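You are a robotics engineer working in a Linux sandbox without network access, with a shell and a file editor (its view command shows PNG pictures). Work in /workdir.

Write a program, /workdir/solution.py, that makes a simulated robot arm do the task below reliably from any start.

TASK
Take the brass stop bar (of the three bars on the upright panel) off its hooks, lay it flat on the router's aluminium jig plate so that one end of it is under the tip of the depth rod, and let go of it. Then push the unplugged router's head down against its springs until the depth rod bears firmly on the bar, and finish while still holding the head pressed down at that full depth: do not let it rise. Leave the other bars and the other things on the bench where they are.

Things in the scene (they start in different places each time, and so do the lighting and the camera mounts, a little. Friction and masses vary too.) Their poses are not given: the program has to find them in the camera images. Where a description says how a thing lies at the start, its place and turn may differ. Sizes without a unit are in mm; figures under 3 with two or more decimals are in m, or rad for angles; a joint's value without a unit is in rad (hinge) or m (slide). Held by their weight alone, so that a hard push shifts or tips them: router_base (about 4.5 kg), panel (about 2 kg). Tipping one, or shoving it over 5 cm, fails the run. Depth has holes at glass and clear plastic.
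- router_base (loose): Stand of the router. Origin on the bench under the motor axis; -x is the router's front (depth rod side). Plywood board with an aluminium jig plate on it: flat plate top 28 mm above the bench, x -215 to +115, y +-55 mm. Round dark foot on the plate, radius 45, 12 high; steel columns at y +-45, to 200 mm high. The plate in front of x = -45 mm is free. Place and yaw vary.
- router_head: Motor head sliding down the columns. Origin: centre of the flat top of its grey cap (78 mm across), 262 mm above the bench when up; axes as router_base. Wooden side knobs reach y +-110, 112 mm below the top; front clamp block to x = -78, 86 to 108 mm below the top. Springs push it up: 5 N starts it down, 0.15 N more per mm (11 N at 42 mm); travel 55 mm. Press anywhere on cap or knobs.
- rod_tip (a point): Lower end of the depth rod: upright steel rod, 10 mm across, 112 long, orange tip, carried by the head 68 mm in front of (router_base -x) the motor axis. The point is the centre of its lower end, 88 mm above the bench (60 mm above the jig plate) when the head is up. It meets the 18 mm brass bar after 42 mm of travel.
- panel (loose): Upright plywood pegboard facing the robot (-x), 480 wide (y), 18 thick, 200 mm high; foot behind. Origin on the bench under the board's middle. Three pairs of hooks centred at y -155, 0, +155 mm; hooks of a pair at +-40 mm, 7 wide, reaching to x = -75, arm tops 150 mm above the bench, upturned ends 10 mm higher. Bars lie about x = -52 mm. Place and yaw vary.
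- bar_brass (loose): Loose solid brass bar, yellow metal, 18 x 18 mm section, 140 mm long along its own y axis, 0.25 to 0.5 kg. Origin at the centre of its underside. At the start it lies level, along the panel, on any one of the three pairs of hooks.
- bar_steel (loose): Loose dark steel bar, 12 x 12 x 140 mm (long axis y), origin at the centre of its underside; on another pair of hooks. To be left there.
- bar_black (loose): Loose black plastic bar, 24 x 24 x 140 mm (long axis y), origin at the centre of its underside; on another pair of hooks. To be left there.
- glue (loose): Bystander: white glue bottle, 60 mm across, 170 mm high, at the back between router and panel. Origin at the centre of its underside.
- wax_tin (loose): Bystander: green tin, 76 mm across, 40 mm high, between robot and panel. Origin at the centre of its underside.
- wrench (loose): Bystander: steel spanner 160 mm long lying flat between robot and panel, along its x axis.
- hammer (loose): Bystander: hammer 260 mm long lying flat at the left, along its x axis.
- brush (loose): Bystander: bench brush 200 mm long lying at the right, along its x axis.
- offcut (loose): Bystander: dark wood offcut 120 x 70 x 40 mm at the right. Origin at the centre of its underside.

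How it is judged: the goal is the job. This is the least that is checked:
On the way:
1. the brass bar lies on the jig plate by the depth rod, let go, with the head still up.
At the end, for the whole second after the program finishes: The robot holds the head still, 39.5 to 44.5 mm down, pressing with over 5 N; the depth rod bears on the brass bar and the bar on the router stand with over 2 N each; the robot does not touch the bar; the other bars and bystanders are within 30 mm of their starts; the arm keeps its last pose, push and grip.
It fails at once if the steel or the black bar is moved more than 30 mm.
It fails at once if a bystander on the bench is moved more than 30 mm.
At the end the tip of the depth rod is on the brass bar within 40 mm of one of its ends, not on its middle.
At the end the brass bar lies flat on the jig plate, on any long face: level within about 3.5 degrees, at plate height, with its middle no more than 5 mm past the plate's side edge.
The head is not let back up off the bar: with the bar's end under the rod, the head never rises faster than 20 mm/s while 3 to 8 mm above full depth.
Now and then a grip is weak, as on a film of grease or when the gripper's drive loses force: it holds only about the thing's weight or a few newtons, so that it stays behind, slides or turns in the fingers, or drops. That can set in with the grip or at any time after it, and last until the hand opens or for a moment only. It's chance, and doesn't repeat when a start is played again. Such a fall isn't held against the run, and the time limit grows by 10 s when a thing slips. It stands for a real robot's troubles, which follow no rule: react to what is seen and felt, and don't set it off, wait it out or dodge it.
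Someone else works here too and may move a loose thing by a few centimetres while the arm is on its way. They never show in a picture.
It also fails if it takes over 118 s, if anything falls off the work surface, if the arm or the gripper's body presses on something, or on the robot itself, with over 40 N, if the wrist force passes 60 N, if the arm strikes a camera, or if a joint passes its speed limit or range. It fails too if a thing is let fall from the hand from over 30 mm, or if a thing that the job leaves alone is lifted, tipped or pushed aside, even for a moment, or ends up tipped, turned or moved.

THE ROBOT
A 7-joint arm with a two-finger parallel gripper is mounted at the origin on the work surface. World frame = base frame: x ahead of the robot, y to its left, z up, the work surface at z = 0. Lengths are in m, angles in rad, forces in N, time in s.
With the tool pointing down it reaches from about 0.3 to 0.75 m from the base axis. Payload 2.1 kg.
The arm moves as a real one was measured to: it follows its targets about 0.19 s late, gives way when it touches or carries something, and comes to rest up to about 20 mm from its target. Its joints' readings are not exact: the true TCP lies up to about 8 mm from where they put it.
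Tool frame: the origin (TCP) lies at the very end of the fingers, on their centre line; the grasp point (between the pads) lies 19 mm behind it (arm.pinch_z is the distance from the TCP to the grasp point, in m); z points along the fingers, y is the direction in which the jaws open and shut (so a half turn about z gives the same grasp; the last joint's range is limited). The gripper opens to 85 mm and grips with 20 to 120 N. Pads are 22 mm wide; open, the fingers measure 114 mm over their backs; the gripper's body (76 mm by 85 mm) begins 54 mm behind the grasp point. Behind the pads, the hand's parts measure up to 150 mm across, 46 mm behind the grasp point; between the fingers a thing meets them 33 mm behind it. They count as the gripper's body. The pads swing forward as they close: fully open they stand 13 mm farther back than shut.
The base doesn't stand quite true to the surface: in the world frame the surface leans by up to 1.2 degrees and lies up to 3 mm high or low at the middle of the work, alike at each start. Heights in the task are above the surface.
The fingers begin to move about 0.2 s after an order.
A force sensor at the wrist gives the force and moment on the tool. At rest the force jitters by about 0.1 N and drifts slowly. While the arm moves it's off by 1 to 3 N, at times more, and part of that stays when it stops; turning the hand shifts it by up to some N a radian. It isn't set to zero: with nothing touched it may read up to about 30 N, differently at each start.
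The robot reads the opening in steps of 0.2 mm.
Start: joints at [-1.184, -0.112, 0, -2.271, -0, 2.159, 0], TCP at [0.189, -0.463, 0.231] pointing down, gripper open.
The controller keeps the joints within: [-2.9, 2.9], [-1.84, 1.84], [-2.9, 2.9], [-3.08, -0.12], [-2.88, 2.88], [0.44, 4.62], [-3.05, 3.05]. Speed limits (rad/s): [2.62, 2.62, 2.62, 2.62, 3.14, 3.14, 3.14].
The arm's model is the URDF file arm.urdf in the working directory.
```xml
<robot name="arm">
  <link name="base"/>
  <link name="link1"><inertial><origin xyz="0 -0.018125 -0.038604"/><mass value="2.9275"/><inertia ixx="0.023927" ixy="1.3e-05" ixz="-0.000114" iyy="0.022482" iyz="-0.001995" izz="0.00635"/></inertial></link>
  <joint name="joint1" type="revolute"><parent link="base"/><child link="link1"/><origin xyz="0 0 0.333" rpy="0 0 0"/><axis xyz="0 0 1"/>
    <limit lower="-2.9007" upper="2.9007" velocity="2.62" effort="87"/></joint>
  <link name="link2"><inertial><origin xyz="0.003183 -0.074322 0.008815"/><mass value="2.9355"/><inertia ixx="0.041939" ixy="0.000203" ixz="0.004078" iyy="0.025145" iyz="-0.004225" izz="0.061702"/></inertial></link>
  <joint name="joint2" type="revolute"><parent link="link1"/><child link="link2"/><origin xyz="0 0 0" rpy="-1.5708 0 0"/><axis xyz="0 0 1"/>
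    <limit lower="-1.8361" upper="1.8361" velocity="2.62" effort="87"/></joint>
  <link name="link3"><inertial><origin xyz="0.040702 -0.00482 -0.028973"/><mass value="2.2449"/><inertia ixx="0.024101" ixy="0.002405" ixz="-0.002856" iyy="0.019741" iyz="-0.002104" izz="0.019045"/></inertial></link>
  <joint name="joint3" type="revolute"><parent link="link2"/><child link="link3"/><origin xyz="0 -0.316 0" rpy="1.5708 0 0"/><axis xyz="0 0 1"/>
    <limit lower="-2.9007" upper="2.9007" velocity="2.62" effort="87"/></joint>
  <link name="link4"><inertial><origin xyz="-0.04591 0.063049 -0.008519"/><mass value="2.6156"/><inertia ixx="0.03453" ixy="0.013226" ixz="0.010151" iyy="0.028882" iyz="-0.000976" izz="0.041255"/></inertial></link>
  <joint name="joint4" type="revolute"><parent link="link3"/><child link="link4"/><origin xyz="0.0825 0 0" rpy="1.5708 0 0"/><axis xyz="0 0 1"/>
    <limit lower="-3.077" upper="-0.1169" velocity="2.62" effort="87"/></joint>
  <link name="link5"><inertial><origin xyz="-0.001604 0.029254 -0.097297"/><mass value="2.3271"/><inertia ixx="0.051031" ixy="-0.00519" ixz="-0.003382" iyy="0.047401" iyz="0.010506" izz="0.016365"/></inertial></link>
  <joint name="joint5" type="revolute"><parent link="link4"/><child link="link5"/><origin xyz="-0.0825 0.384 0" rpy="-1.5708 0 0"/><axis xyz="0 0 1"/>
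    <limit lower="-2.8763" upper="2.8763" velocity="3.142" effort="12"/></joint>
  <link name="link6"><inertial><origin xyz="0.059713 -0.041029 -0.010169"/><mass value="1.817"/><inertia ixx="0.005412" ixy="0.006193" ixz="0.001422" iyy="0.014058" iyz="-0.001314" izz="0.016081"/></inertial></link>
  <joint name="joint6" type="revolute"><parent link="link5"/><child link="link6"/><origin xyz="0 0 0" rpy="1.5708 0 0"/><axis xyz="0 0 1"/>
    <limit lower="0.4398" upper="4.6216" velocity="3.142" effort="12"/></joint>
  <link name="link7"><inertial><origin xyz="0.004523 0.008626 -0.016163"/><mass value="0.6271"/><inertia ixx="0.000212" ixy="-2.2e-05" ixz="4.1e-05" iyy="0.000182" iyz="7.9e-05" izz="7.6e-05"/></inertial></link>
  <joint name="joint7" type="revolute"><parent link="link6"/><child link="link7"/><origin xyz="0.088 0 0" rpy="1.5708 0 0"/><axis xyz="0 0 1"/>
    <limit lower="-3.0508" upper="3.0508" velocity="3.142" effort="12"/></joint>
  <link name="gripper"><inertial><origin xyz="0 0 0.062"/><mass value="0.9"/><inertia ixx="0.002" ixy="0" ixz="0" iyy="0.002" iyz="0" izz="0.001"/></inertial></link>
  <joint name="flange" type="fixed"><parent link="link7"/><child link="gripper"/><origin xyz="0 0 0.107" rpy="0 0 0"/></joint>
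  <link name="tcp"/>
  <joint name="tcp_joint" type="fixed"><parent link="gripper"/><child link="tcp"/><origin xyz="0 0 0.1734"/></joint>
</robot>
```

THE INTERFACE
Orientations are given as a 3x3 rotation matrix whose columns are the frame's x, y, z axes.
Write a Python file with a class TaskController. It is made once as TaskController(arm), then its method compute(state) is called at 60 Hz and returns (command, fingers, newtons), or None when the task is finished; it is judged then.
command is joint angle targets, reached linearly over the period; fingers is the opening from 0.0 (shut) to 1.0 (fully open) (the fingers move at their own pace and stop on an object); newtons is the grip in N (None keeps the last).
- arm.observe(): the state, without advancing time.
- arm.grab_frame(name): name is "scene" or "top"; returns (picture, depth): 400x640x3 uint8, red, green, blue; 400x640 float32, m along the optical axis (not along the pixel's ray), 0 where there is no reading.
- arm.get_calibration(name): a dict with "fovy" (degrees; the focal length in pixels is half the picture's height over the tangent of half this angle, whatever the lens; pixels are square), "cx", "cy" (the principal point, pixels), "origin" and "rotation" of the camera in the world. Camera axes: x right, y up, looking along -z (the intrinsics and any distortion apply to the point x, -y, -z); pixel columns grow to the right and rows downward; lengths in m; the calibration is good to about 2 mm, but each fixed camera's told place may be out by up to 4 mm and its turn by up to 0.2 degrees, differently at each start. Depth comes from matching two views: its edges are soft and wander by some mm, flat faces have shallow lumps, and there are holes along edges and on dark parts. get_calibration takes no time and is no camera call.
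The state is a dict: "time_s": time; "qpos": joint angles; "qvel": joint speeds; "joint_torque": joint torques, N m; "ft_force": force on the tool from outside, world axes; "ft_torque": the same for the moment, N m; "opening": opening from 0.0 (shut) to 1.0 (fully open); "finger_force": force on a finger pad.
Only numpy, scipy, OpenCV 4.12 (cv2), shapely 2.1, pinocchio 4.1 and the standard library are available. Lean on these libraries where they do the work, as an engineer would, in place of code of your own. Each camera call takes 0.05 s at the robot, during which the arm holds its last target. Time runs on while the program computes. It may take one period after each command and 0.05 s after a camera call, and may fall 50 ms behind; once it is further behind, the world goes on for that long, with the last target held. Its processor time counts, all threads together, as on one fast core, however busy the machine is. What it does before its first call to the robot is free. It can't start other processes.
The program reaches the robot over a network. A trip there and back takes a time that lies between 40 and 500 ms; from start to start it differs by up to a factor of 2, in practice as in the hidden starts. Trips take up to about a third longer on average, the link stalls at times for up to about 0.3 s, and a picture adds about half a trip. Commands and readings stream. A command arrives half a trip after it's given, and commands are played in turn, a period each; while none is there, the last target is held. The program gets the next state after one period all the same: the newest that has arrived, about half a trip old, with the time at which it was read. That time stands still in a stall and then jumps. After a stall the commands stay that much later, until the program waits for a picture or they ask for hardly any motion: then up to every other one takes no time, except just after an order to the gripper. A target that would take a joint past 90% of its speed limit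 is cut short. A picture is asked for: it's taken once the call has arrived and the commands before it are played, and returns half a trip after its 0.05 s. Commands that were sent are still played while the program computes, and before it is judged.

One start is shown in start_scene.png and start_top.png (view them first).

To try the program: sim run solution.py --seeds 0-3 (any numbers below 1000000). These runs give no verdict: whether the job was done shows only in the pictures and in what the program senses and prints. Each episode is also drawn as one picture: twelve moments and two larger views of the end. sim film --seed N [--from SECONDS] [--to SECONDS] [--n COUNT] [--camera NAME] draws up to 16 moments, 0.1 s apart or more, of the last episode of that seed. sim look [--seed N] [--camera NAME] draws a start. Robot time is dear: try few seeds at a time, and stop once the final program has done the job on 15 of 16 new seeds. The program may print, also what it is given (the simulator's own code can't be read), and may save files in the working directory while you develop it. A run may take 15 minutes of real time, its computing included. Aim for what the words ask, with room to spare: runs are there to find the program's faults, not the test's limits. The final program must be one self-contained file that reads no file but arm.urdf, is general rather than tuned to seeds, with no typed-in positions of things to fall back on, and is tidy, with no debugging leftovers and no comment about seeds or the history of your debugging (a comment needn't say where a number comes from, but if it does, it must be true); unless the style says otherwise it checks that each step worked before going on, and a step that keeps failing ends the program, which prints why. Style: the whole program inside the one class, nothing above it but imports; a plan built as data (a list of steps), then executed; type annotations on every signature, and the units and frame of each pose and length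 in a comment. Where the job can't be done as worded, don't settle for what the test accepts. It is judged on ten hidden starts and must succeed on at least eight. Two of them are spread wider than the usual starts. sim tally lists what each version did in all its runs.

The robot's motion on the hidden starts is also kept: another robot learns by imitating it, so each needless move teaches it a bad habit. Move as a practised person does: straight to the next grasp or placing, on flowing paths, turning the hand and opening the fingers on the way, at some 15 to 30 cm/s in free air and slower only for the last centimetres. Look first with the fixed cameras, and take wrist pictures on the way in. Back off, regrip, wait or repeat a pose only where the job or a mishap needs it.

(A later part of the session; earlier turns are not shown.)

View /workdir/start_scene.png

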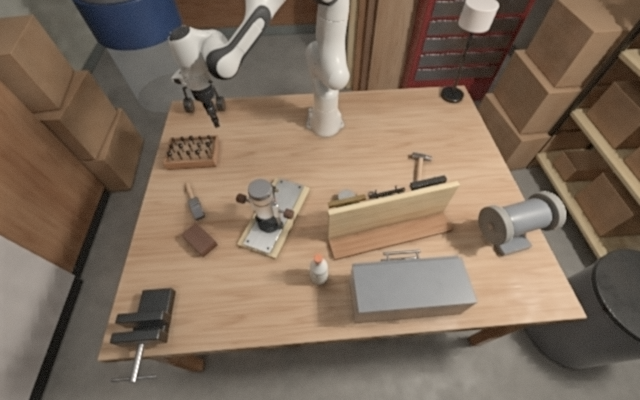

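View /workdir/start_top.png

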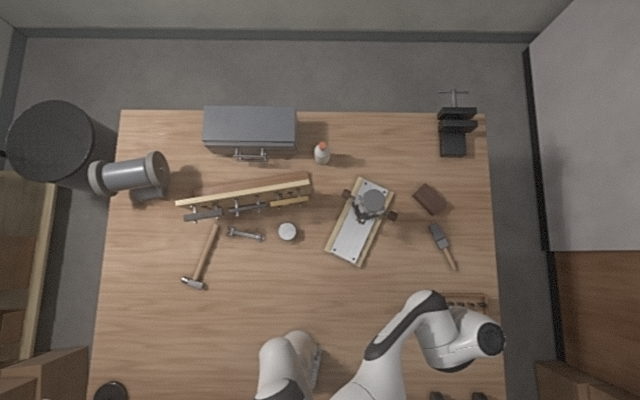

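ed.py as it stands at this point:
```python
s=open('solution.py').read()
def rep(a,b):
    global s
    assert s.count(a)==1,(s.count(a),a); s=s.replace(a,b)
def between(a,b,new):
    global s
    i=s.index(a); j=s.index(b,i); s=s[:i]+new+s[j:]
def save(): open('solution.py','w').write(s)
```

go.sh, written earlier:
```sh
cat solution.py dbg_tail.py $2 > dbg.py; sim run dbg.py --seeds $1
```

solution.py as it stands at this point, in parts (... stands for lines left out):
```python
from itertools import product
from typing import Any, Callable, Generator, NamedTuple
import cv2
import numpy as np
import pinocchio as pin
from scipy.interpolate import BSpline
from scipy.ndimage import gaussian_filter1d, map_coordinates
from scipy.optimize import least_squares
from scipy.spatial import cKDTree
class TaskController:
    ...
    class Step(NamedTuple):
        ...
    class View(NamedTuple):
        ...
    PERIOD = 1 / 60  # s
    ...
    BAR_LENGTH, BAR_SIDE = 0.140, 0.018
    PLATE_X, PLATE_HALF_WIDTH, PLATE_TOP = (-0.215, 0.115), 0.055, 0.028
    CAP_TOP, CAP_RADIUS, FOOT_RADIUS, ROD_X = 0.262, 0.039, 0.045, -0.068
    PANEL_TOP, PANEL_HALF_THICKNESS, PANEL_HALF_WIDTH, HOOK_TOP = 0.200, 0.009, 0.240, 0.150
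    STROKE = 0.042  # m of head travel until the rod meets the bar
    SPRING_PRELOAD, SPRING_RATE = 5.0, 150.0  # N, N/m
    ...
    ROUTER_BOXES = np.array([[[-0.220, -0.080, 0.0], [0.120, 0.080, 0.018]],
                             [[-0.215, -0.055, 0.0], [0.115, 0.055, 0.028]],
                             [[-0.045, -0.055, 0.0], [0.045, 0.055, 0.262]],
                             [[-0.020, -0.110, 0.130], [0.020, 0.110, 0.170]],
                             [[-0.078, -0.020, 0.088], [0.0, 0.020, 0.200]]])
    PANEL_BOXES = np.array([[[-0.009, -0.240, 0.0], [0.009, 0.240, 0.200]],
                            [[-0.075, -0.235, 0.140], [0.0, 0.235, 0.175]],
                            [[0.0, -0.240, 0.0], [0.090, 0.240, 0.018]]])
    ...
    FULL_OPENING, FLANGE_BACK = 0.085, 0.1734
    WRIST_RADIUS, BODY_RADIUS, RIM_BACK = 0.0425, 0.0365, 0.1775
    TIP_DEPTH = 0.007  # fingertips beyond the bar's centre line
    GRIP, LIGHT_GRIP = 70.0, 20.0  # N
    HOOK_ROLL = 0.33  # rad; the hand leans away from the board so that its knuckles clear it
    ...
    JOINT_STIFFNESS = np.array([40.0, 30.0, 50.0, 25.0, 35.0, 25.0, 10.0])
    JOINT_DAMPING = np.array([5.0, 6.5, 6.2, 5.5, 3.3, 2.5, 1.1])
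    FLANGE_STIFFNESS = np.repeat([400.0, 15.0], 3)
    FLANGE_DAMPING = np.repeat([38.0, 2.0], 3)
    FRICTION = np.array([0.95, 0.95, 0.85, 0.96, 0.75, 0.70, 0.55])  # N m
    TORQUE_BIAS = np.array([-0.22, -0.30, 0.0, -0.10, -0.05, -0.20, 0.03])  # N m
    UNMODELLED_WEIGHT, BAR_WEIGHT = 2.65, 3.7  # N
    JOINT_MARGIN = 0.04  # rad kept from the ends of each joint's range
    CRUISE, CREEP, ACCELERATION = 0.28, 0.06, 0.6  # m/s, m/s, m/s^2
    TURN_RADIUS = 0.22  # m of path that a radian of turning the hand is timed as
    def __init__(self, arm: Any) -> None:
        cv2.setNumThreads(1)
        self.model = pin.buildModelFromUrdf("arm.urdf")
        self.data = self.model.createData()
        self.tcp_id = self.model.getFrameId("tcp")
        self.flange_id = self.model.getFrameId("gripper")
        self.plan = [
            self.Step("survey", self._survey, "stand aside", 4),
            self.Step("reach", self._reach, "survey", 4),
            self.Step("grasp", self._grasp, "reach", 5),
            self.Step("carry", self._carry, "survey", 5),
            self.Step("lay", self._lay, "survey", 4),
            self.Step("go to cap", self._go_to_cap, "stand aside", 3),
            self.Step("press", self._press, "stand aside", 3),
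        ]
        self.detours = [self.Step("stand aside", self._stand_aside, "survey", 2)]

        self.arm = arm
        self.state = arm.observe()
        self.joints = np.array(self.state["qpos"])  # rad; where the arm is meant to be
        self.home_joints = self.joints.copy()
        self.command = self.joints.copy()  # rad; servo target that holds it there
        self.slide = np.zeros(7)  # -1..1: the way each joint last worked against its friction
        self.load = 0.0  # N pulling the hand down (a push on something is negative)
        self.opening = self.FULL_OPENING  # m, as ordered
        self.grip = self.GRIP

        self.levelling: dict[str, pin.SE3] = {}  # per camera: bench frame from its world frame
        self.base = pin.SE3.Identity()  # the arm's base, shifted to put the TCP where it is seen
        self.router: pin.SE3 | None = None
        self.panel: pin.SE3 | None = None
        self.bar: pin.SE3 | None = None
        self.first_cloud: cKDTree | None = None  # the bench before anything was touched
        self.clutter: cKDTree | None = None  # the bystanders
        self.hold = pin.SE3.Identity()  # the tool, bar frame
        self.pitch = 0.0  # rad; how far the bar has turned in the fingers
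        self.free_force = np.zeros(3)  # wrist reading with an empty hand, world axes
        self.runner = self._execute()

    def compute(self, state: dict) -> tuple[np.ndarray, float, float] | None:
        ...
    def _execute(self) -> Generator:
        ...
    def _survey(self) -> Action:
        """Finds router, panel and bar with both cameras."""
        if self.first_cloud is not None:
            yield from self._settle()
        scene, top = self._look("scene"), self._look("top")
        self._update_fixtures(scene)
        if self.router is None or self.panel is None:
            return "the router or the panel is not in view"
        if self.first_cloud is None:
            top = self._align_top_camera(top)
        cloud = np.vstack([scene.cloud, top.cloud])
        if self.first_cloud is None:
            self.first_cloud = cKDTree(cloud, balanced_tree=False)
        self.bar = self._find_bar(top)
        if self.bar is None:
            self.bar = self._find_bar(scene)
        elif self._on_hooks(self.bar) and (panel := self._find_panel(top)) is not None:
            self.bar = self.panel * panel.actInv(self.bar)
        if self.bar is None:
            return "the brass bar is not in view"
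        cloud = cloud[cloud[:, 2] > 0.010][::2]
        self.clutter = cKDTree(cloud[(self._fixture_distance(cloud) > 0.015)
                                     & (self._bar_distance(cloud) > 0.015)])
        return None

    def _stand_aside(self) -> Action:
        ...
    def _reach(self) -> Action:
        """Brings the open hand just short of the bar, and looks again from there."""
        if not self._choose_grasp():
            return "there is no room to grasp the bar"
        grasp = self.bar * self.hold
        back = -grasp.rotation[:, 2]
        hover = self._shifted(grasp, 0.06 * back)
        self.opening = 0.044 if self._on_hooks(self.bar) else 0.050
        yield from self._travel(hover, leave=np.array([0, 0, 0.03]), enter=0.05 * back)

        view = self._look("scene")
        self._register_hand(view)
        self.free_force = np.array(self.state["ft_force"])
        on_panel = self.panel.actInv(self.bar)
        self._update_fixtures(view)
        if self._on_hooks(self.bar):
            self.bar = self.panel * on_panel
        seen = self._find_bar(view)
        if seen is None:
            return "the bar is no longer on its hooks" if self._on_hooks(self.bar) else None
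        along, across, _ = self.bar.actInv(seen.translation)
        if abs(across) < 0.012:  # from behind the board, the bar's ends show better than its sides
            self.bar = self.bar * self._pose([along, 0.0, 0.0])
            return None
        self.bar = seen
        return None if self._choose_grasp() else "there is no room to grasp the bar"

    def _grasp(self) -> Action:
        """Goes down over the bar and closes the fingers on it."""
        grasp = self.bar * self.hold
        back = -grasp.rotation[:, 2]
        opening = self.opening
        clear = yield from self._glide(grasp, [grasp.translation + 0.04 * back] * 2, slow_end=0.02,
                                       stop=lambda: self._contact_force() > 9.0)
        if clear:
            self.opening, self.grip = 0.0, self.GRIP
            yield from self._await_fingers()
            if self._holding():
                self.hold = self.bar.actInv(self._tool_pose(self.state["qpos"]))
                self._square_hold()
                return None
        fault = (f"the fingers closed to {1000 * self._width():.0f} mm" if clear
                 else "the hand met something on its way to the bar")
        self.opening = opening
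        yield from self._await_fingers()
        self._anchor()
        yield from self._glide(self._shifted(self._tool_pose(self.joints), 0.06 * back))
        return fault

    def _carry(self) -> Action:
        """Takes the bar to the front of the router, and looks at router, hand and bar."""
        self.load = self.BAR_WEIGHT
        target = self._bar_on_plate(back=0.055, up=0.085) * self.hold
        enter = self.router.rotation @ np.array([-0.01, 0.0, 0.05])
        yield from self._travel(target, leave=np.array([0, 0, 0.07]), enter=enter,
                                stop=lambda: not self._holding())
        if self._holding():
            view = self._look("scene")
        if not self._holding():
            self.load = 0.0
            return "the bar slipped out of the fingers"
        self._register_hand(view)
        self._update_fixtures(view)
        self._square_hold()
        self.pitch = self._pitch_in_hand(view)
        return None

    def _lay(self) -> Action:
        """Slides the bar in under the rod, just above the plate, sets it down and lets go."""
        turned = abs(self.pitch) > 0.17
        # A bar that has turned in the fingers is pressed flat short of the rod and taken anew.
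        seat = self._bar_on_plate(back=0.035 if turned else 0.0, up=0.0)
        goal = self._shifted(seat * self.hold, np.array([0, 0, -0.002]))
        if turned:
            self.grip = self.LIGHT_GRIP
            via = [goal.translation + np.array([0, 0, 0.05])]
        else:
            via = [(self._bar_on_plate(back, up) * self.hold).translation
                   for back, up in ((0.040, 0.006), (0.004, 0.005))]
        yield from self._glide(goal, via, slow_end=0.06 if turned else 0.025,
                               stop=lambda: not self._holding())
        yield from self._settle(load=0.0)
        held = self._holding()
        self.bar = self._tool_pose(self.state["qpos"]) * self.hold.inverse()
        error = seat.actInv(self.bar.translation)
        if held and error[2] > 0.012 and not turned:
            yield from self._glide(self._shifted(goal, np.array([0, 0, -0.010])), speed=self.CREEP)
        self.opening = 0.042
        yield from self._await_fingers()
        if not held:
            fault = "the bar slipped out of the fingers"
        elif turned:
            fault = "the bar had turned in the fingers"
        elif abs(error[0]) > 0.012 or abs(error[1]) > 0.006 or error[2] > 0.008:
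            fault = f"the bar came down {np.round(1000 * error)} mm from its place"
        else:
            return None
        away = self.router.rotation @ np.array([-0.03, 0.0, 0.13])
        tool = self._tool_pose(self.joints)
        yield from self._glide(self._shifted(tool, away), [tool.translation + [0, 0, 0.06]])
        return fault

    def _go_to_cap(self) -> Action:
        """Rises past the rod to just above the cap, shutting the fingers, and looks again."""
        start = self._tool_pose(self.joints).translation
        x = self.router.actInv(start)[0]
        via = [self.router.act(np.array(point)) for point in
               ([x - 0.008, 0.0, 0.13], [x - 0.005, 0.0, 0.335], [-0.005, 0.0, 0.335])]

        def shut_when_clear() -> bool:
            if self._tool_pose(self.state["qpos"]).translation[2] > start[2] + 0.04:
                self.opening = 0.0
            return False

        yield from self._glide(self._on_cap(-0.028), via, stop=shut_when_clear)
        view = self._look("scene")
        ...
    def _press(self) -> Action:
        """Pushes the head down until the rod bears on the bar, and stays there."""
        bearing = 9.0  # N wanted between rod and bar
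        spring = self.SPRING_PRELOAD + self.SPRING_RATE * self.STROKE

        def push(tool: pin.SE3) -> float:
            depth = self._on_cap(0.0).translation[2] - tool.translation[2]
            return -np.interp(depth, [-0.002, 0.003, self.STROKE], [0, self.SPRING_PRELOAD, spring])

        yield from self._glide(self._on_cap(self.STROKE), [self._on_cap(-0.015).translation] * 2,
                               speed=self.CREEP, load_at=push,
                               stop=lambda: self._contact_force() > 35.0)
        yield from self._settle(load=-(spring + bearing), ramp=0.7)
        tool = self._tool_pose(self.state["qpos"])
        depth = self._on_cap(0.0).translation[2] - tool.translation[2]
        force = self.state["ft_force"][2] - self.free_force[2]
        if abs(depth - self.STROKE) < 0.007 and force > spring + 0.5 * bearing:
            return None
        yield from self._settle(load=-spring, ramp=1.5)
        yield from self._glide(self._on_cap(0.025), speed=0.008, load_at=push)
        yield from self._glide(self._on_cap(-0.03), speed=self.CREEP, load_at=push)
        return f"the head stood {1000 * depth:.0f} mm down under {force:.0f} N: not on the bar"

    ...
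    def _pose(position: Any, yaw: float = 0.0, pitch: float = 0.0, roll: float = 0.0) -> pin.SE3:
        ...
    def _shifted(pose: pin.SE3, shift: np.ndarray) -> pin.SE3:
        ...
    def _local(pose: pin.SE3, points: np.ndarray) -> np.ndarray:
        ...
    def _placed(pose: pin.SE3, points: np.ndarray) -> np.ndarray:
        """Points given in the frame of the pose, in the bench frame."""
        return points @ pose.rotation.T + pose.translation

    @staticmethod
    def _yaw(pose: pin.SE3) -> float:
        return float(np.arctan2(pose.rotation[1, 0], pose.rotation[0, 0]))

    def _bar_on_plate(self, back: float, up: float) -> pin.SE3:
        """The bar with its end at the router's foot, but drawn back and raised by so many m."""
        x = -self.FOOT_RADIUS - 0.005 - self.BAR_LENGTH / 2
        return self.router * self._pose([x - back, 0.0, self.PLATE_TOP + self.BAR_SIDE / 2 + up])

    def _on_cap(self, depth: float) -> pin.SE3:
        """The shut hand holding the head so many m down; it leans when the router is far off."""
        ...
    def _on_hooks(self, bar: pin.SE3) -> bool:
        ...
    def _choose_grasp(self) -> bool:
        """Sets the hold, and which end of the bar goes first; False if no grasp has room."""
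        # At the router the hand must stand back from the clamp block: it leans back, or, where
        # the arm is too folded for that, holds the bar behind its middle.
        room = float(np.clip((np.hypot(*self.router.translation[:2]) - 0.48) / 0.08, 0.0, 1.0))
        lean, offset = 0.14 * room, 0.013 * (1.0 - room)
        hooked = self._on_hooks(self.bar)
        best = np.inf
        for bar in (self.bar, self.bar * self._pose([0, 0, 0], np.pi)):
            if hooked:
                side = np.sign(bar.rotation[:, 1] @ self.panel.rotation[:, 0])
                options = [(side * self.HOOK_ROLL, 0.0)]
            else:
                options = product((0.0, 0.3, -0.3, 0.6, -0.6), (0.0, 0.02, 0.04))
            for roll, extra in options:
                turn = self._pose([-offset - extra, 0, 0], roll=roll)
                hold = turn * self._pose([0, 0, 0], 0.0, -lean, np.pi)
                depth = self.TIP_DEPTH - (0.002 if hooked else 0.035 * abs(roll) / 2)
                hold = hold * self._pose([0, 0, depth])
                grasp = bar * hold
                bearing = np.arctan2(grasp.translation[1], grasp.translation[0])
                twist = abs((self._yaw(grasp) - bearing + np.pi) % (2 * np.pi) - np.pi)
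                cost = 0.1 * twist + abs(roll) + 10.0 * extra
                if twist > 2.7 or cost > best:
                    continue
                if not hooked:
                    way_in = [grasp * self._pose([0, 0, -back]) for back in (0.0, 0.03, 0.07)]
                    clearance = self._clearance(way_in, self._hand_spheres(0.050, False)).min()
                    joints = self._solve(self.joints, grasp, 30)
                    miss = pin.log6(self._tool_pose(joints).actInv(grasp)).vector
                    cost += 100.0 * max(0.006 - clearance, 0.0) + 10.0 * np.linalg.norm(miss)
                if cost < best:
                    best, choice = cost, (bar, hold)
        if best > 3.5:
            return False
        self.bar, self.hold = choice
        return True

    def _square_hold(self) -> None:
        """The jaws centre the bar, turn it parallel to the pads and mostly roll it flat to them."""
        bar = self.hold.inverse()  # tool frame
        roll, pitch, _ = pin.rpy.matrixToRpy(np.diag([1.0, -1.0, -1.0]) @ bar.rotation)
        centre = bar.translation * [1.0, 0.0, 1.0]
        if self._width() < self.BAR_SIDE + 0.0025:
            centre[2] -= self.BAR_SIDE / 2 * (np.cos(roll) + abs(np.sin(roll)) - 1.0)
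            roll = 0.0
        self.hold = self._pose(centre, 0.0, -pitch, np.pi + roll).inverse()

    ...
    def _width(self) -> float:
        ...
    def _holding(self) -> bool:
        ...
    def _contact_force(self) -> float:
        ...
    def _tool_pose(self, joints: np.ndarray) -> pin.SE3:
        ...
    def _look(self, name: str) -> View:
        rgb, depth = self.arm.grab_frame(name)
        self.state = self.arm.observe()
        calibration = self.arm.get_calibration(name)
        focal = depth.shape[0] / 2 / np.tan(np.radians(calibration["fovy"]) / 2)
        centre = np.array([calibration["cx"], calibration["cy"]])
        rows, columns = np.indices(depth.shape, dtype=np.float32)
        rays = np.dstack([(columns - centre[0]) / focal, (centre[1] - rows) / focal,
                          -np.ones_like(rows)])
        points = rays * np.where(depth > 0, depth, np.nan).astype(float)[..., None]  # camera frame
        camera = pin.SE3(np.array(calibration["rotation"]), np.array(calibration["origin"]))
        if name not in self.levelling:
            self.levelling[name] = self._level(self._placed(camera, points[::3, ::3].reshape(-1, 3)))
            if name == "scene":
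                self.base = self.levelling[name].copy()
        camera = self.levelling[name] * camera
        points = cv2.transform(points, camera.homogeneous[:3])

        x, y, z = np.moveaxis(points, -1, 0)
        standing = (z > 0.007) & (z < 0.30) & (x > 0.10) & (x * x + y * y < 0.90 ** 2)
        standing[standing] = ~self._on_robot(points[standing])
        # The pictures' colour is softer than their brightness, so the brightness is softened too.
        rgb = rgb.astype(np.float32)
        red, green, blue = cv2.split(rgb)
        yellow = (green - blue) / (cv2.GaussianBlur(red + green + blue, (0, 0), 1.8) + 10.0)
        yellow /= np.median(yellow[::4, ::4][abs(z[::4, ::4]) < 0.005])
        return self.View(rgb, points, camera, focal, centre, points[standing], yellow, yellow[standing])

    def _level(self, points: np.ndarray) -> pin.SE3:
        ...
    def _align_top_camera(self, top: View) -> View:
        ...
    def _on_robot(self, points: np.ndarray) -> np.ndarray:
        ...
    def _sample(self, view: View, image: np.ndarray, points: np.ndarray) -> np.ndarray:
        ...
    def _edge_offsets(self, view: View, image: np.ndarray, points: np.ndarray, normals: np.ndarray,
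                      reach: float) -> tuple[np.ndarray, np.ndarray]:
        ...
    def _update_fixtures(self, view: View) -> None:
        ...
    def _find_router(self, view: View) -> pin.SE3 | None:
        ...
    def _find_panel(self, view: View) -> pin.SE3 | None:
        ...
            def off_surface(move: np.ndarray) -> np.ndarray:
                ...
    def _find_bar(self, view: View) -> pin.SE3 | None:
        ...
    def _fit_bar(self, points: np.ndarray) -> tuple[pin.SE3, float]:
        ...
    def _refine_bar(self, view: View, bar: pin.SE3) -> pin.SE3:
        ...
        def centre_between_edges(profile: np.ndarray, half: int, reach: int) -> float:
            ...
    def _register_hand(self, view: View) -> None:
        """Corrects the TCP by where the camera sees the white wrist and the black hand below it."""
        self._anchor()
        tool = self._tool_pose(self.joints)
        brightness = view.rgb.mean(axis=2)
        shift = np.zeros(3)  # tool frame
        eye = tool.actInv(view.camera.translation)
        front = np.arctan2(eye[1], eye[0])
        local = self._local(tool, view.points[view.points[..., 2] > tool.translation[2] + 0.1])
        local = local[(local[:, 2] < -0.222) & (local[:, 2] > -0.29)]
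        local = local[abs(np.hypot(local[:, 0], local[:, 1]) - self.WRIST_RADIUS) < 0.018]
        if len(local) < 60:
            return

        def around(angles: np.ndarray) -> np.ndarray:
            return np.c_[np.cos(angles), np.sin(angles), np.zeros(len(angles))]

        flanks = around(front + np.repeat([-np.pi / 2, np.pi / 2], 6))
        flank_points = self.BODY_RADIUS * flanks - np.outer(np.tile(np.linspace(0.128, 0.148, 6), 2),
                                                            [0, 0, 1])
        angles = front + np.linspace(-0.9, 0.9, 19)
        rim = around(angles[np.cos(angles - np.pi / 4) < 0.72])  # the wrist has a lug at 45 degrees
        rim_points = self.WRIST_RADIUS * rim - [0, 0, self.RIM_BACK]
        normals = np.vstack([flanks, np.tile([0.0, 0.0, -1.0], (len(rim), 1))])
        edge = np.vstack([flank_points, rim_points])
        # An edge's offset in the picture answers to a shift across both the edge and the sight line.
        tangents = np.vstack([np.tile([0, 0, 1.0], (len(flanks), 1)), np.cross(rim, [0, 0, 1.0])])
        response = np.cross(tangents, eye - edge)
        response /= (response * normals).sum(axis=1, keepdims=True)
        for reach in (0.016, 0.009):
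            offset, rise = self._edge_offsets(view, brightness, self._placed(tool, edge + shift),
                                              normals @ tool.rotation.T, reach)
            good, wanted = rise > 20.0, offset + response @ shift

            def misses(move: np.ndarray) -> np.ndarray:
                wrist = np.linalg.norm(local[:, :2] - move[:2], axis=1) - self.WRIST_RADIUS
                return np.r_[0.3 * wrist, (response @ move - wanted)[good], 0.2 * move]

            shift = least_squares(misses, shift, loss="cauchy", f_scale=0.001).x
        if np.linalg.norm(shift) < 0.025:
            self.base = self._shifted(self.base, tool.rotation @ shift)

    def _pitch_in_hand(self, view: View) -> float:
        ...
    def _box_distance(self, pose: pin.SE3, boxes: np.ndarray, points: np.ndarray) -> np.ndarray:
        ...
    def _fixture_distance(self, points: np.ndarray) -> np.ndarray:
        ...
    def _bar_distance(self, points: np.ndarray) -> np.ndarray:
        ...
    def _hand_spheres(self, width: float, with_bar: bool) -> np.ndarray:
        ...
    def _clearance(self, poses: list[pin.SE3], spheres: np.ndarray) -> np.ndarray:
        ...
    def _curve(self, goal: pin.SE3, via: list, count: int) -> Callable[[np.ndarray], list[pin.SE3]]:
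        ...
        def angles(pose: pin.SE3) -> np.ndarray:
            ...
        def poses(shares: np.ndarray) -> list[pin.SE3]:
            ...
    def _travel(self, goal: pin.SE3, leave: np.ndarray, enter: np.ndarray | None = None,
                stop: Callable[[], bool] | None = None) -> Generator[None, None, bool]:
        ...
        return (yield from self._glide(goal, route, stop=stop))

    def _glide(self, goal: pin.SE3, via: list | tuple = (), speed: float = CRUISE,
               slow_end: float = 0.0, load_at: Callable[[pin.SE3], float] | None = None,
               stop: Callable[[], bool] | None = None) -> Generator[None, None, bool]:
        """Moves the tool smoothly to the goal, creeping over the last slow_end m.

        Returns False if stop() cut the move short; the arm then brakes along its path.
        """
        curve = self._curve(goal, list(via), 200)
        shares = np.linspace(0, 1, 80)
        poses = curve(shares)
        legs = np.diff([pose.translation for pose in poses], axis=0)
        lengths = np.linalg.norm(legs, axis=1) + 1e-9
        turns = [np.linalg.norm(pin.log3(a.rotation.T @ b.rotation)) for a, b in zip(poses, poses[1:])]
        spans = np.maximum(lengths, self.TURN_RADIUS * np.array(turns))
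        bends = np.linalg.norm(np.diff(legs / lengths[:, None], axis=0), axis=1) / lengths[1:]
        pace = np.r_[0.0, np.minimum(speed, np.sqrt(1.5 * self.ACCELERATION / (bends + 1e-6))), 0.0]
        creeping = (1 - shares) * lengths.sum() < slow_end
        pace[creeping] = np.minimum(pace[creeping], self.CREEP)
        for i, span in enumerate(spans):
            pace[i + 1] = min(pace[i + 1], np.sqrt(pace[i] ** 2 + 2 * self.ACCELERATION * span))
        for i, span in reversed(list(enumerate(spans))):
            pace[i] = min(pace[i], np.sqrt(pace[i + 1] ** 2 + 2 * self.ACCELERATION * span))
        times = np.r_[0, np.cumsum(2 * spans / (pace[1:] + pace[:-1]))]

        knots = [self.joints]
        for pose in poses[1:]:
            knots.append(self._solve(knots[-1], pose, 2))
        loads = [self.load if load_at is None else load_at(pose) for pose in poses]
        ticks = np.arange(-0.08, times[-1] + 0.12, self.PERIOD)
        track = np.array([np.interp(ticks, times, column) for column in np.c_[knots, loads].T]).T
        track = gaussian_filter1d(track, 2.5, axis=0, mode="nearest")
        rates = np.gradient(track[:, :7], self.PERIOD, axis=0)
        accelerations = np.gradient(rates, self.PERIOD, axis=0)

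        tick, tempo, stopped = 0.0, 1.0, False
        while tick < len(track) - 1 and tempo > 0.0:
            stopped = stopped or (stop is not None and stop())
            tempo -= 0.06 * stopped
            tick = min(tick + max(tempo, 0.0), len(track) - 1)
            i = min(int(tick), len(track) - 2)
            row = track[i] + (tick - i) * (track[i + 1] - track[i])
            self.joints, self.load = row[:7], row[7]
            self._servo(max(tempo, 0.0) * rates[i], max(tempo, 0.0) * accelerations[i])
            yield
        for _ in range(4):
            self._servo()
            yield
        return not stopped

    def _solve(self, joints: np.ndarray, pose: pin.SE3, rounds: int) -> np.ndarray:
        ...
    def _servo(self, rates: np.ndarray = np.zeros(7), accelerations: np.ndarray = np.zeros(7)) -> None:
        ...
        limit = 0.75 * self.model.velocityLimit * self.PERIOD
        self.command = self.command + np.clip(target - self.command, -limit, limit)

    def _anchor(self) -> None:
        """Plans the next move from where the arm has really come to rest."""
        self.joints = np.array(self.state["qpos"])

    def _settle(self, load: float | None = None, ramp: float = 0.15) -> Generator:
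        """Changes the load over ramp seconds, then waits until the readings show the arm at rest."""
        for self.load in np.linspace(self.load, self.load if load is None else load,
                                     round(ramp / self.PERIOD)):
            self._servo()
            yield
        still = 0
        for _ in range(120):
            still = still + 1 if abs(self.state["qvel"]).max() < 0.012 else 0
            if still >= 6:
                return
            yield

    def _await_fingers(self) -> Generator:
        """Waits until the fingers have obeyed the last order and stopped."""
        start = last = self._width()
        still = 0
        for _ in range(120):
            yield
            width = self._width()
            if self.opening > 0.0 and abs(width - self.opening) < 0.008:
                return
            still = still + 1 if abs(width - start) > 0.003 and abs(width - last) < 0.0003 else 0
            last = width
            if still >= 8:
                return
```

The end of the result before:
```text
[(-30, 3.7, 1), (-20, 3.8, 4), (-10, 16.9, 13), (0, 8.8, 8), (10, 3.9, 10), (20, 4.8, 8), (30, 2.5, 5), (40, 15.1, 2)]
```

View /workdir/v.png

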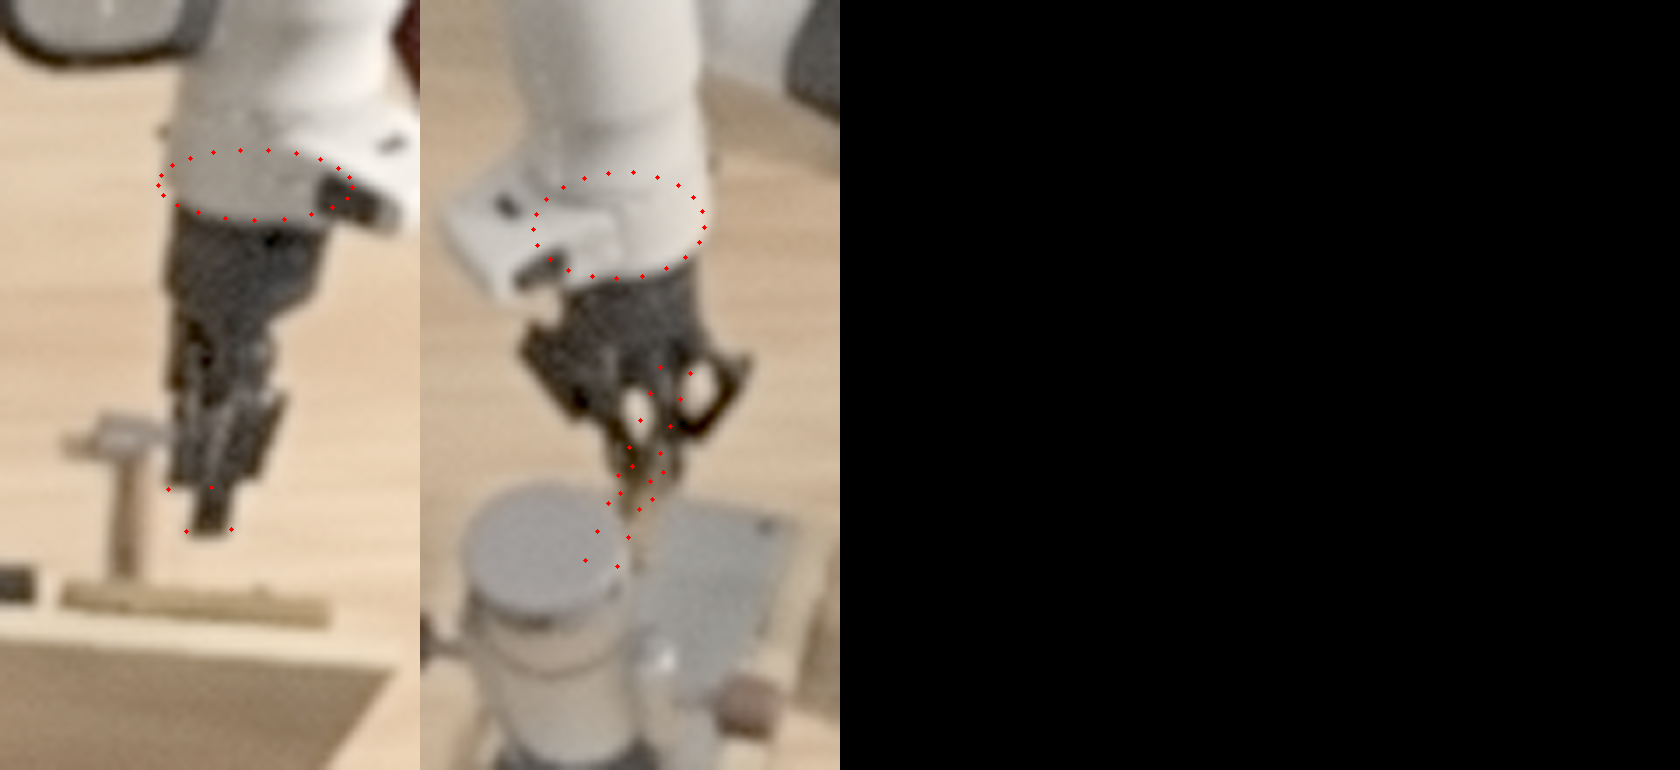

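```bash
cd /workdir; python3 - <<'E'
from ed import *
rep('''        self.free_force = np.zeros(3)''','''        self.lag = 0.5  # s from a command until its effect can be read
        self.free_force = np.zeros(3)''')
rep('''        scene, top = self._look("scene"), self._look("top")
''','''        scene = self._look("scene")
        asked = self.state["time_s"]
        top = self._look("top")
        self.lag = float(np.clip(self.state["time_s"] - asked, 0.2, 0.7))  # about one round trip
''')
rep('''        clear = yield from self._glide(grasp, [grasp.translation + 0.04 * back] * 2, slow_end=0.02,
                                       stop=lambda: self._contact_force() > 9.0)
        if clear:
            self.opening, self.grip = 0.0, self.GRIP
            yield from self._await_fingers()
''','''        self.grip = self.GRIP
        clear = yield from self._glide(grasp, [grasp.translation + 0.04 * back] * 2, slow_end=0.02,
                                       shut_before=0.25, stop=lambda: self._contact_force() > 9.0)
        if clear:
            yield from self._await_fingers()
''')
between('        target = self._bar_on_plate(back=0.055','        enter = self.router','''        # Waiting a little to the camera's side keeps the bar out from behind the router's head.
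        side = np.sign(self.router.actInv(self.scene_camera.translation)[1])
        targets = [self._bar_on_plate(0.065, 0.085, side * aside) * self.hold for aside in (0.04, 0.02, 0.0)]
        gaps = self._clearance(targets, self._hand_spheres(self.BAR_SIDE, True))
        target = targets[np.minimum(gaps, 0.035).argmax()]
''')
rep('''                self.base = self.levelling[name].copy()
''','''                self.base = self.levelling[name].copy()
                self.scene_camera = self.base * camera
''')
rep('''        self.router: pin.SE3 | None = None
''','''        self.scene_camera = pin.SE3.Identity()
        self.router: pin.SE3 | None = None
''')
rep('''back: float, up: float) -> pin.SE3:
        """The bar with its end at the router's foot, but drawn back and raised by so many m."""''','''back: float, up: float, aside: float = 0.0) -> pin.SE3:
        """The bar with its end at the router's foot, but moved back, up and aside by so many m."""''')
rep('[x - back, 0.0, self','[x - back, aside, self')
rep('((0.040, 0.006), (0.004, 0.005))','((0.040, 0.008), (0.002, 0.007))')
rep('''        if held and error[2] > 0.012 and not turned:
            yield from self._glide(self._shifted(goal, np.array([0, 0, -0.010])), speed=self.CREEP)
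        self.opening = 0.042
''','''        self._relax()
        self.opening = 0.042
''')
rep('''        yield from self._settle(load=0.0)''','''        yield from self._settle(load=0.0, ramp=0.05)''')
between('\n        def shut_when_clear','        view = self._look','''        yield from self._glide(self._on_cap(-0.028), via, shut_before=1.2)
''')
rep('depth = self.TIP_DEPTH - (0.002 if hooked else 0.035 * abs(roll) / 2)','depth = self.TIP_DEPTH + (0.003 if hooked else -0.018 * abs(roll))')
rep('''            centre[2] -= self.BAR_SIDE / 2 * (np.cos(roll) + abs(np.sin(roll)) - 1.0)
''','''            centre[2] += 0.007 * abs(np.sin(roll))  # it rolls a little toward the fingertips
''')
rep('''               slow_end: float = 0.0, load_at: Callable[[pin.SE3], float] | None = None,
''','''               slow_end: float = 0.0, shut_before: float = -1.0,
               load_at: Callable[[pin.SE3], float] | None = None,
''')
rep('''        Returns False if stop() cut''','''        The fingers are ordered shut so many seconds before the end; load_at gives the load at
        each pose. Returns False if stop() cut''')
rep('''            self.joints, self.load = row[:7], row[7]
''','''            self.joints, self.load = row[:7], row[7]
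            if not stopped and (len(track) - tick) * self.PERIOD < shut_before:
                self.opening = 0.0
''')
rep('''    def _settle(self''','''    def _relax(self) -> None:
        """Stops leaning on things: the arm stays where it is when its support goes."""
        self._anchor()
        self.slide[:] = 0.0
        self._servo()

    def _settle(self''')
rep('''        for _ in range(120):
            still = still + 1 if abs(self.state["qvel"]).max() < 0.012 else 0
            if still >= 6:
''','''        for tick in range(120):
            still = still + 1 if abs(self.state["qvel"]).max() < 0.012 else 0
            if still >= 4 and tick * self.PERIOD > self.lag - 0.1:
''')
rep('''        start = last = self._width()
        still = 0
''','''        last = self._width()
        still = 0
''')
rep('''            still = still + 1 if abs(width - start) > 0.003 and abs(width - last) < 0.0003 else 0
            last = width
            if still >= 8:
''','''            shut = self.opening == 0.0 and (width < 0.030 or self.state["finger_force"] > 10.0)
            still = still + 1 if shut and abs(width - last) < 0.0003 else 0
            last = width
            if still >= 6:
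''')
rep('''speed=self.CREEP, load_at=push,
                               stop''','''speed=0.05, load_at=push,
                               stop''')
rep('ramp=0.7)','ramp=0.5)')
rep('''        self._anchor()
        yield from self._glide(self._shifted(self._tool_pose(self.joints), 0.06''','''        self._relax()
        yield from self._glide(self._shifted(self._tool_pose(self.joints), 0.06''')
save()
E
sh go.sh 0-2
```

```text
seed 0: ran (22.27 s, 0.32 s of it while the program computed)
  peaks (forces smoothed over 0.04 s; joint_speed as a share of its limit): {'wrist_N': 20.02, 'joint_speed': 0.46}
  printed:
    1.2 survey: R[546.4 -398.8 0.0 | [  0.    0.  -34.2]] P[513.7 223.5 0.0 | [ 0.  -0.  20.4]] B[467.7 203.9 159.0 | [  0.   -0.  109.8]]
       rest err [-0.6  0.7 -1.1] hand [-1.   0.5  9.2]
        seen [-47.7 -3.7 159.0 | [  0.    0.  -89.7]]
    5.9 reach: bar on panel [-49.9 -3.6 159.0 | [ 0.  -0.  89.4]]
    7.8 grasp: err [0.8 0.9 0.9] w 18.3 ff 69 hold [1.7 0.0 -7.2 | [-180.    -8.1    0. ]] dF [-0.3 -0.   0.9]
       rest err [-0.3 -0.3 -1.9] hand [-1.5  2.8  9. ]
    11.7 carry: w 16.5 pitch 0.00 dF [-0.9  7.1 -4.1]
    14.6 lay: err [ 0. -0.  0.] bar [-117.9 -0.4 38.7 | [ 0.  -0.2 -0. ]]
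       rest err [ 1.1 -0.  -0.8] hand [-1.4  2.6  6.5]
        seen [-119.6 4.0 37.0 | [ 0.  -0.   1.7]]
    17.7 go to cap: 
    20.5 press: tool [0.3 -0.2 42.4 | [0.2 0.1 0.1]] dF [ 0.4  0.3 20.2]
    Done: the head is held down with the rod on the bar.
    saved 3
seed 1: ran (19.87 s, 0.25 s of it while the program computed)
  peaks (forces smoothed over 0.04 s; joint_speed as a share of its limit): {'wrist_N': 21.32, 'joint_speed': 0.4}
  printed:
    0.7 survey: R[502.5 -138.1 0.0 | [ 0.   0.  -4.4]] P[486.1 276.3 0.0 | [ 0.   0.  -6.4]] B[453.3 441.6 159.0 | [  0.   0. -98.]]
       rest err [-0.3  0.4 -0.4] hand [-1.3 -1.  -3.4]
        seen [-44.7 152.4 159.0 | [ 0. -0. 91.]]
    5.3 reach: bar on panel [-51.3 152.6 159.0 | [ 0.  -0.  88.4]]
    7.0 grasp: err [0.8 0.4 1. ] w 18.5 ff 69 hold [-5.3 0.0 -7.0 | [-180.    -4.2    0. ]] dF [ 0.6 -0.2  0.2]
       rest err [-0.2 -0.8 -0.9] hand [-0.9  0.6 -3.8]
    10.6 carry: w 18.5 pitch 0.00 dF [ 3.4 -2.  -3.8]
    13.0 lay: err [-0.1  0.  -0.1] bar [-119.7 0.1 36.8 | [ 0.1  0.1 -0. ]]
       rest err [ 0.9  0.5 -0.8] hand [ 0.   2.3 -2.8]
        seen None
    15.7 go to cap: 
    18.3 press: tool [-0.6 -0.1 40.5 | [0.1 0.1 0.1]] dF [-0.6 -0.3 21.1]
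    Done: the head is held down with the rod on the bar.
    saved 1
seed 2: ran (19.68 s, 0.28 s of it while the program computed)
  peaks (forces smoothed over 0.04 s; joint_speed as a share of its limit): {'wrist_N': 22.24, 'joint_speed': 0.36}; upsets: ['router_base was moved 19 mm at 11.1 s']
  printed:
    0.6 survey: R[503.7 -261.5 0.0 | [  0.   0. -32.]] P[561.6 167.2 0.0 | [  0.    0.  -29.9]] B[596.3 332.2 159.0 | [   0.    0. -120.]]
       rest err [-0.3  0.5 -0.3] hand [-3.6  3.8 -2.7]
        seen [-42.6 155.8 159.0 | [ 0.  -0.  89.1]]
    5.1 reach: bar on panel [-52.1 155.9 159.0 | [ 0.  -0.  89.9]]
    6.8 grasp: err [ 1.1 -0.   1.4] w 18.6 ff 69 hold [1.6 0.0 -6.6 | [-180.    -8.1    0. ]] dF [-0.1 -0.6  1.2]
       rest err [ 0.8 -0.2  0.8] hand [-3.6  4.6 -3.5]
        router moved [1.6 -0.5 0.0 | [ 0. -0.  0.]]
    10.3 carry: w 18.6 pitch -0.04 dF [ 1.2 -0.9 -3.4]
    12.7 lay: err [-0.3  0.2 -0.6] bar [-121.0 0.2 40.7 | [-0.  -0.1  0. ]]
       rest err [ 0.8 -0.4 -0.7] hand [-4.3  3.9 -5.5]
        router moved [18.2 2.0 0.0 | [ 0.   0.  -0.3]]
        seen [-139.3 2.6 39.6 | [ 0.2 -6.5  3.8]]
    15.4 go to cap: 
    18.2 press: tool [0.2 -0.3 39.5 | [0.1 0.2 0. ]] dF [ 0.1 -0.1 19.7]
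    Done: the head is held down with the rod on the bar.
    saved 2
seed 0 drawn, picture: /workdir/pics/film_13_0.png
seed 1 drawn, picture: /workdir/pics/film_13_1.png
seed 2 drawn, picture: /workdir/pics/film_13_2.png
3 run
```

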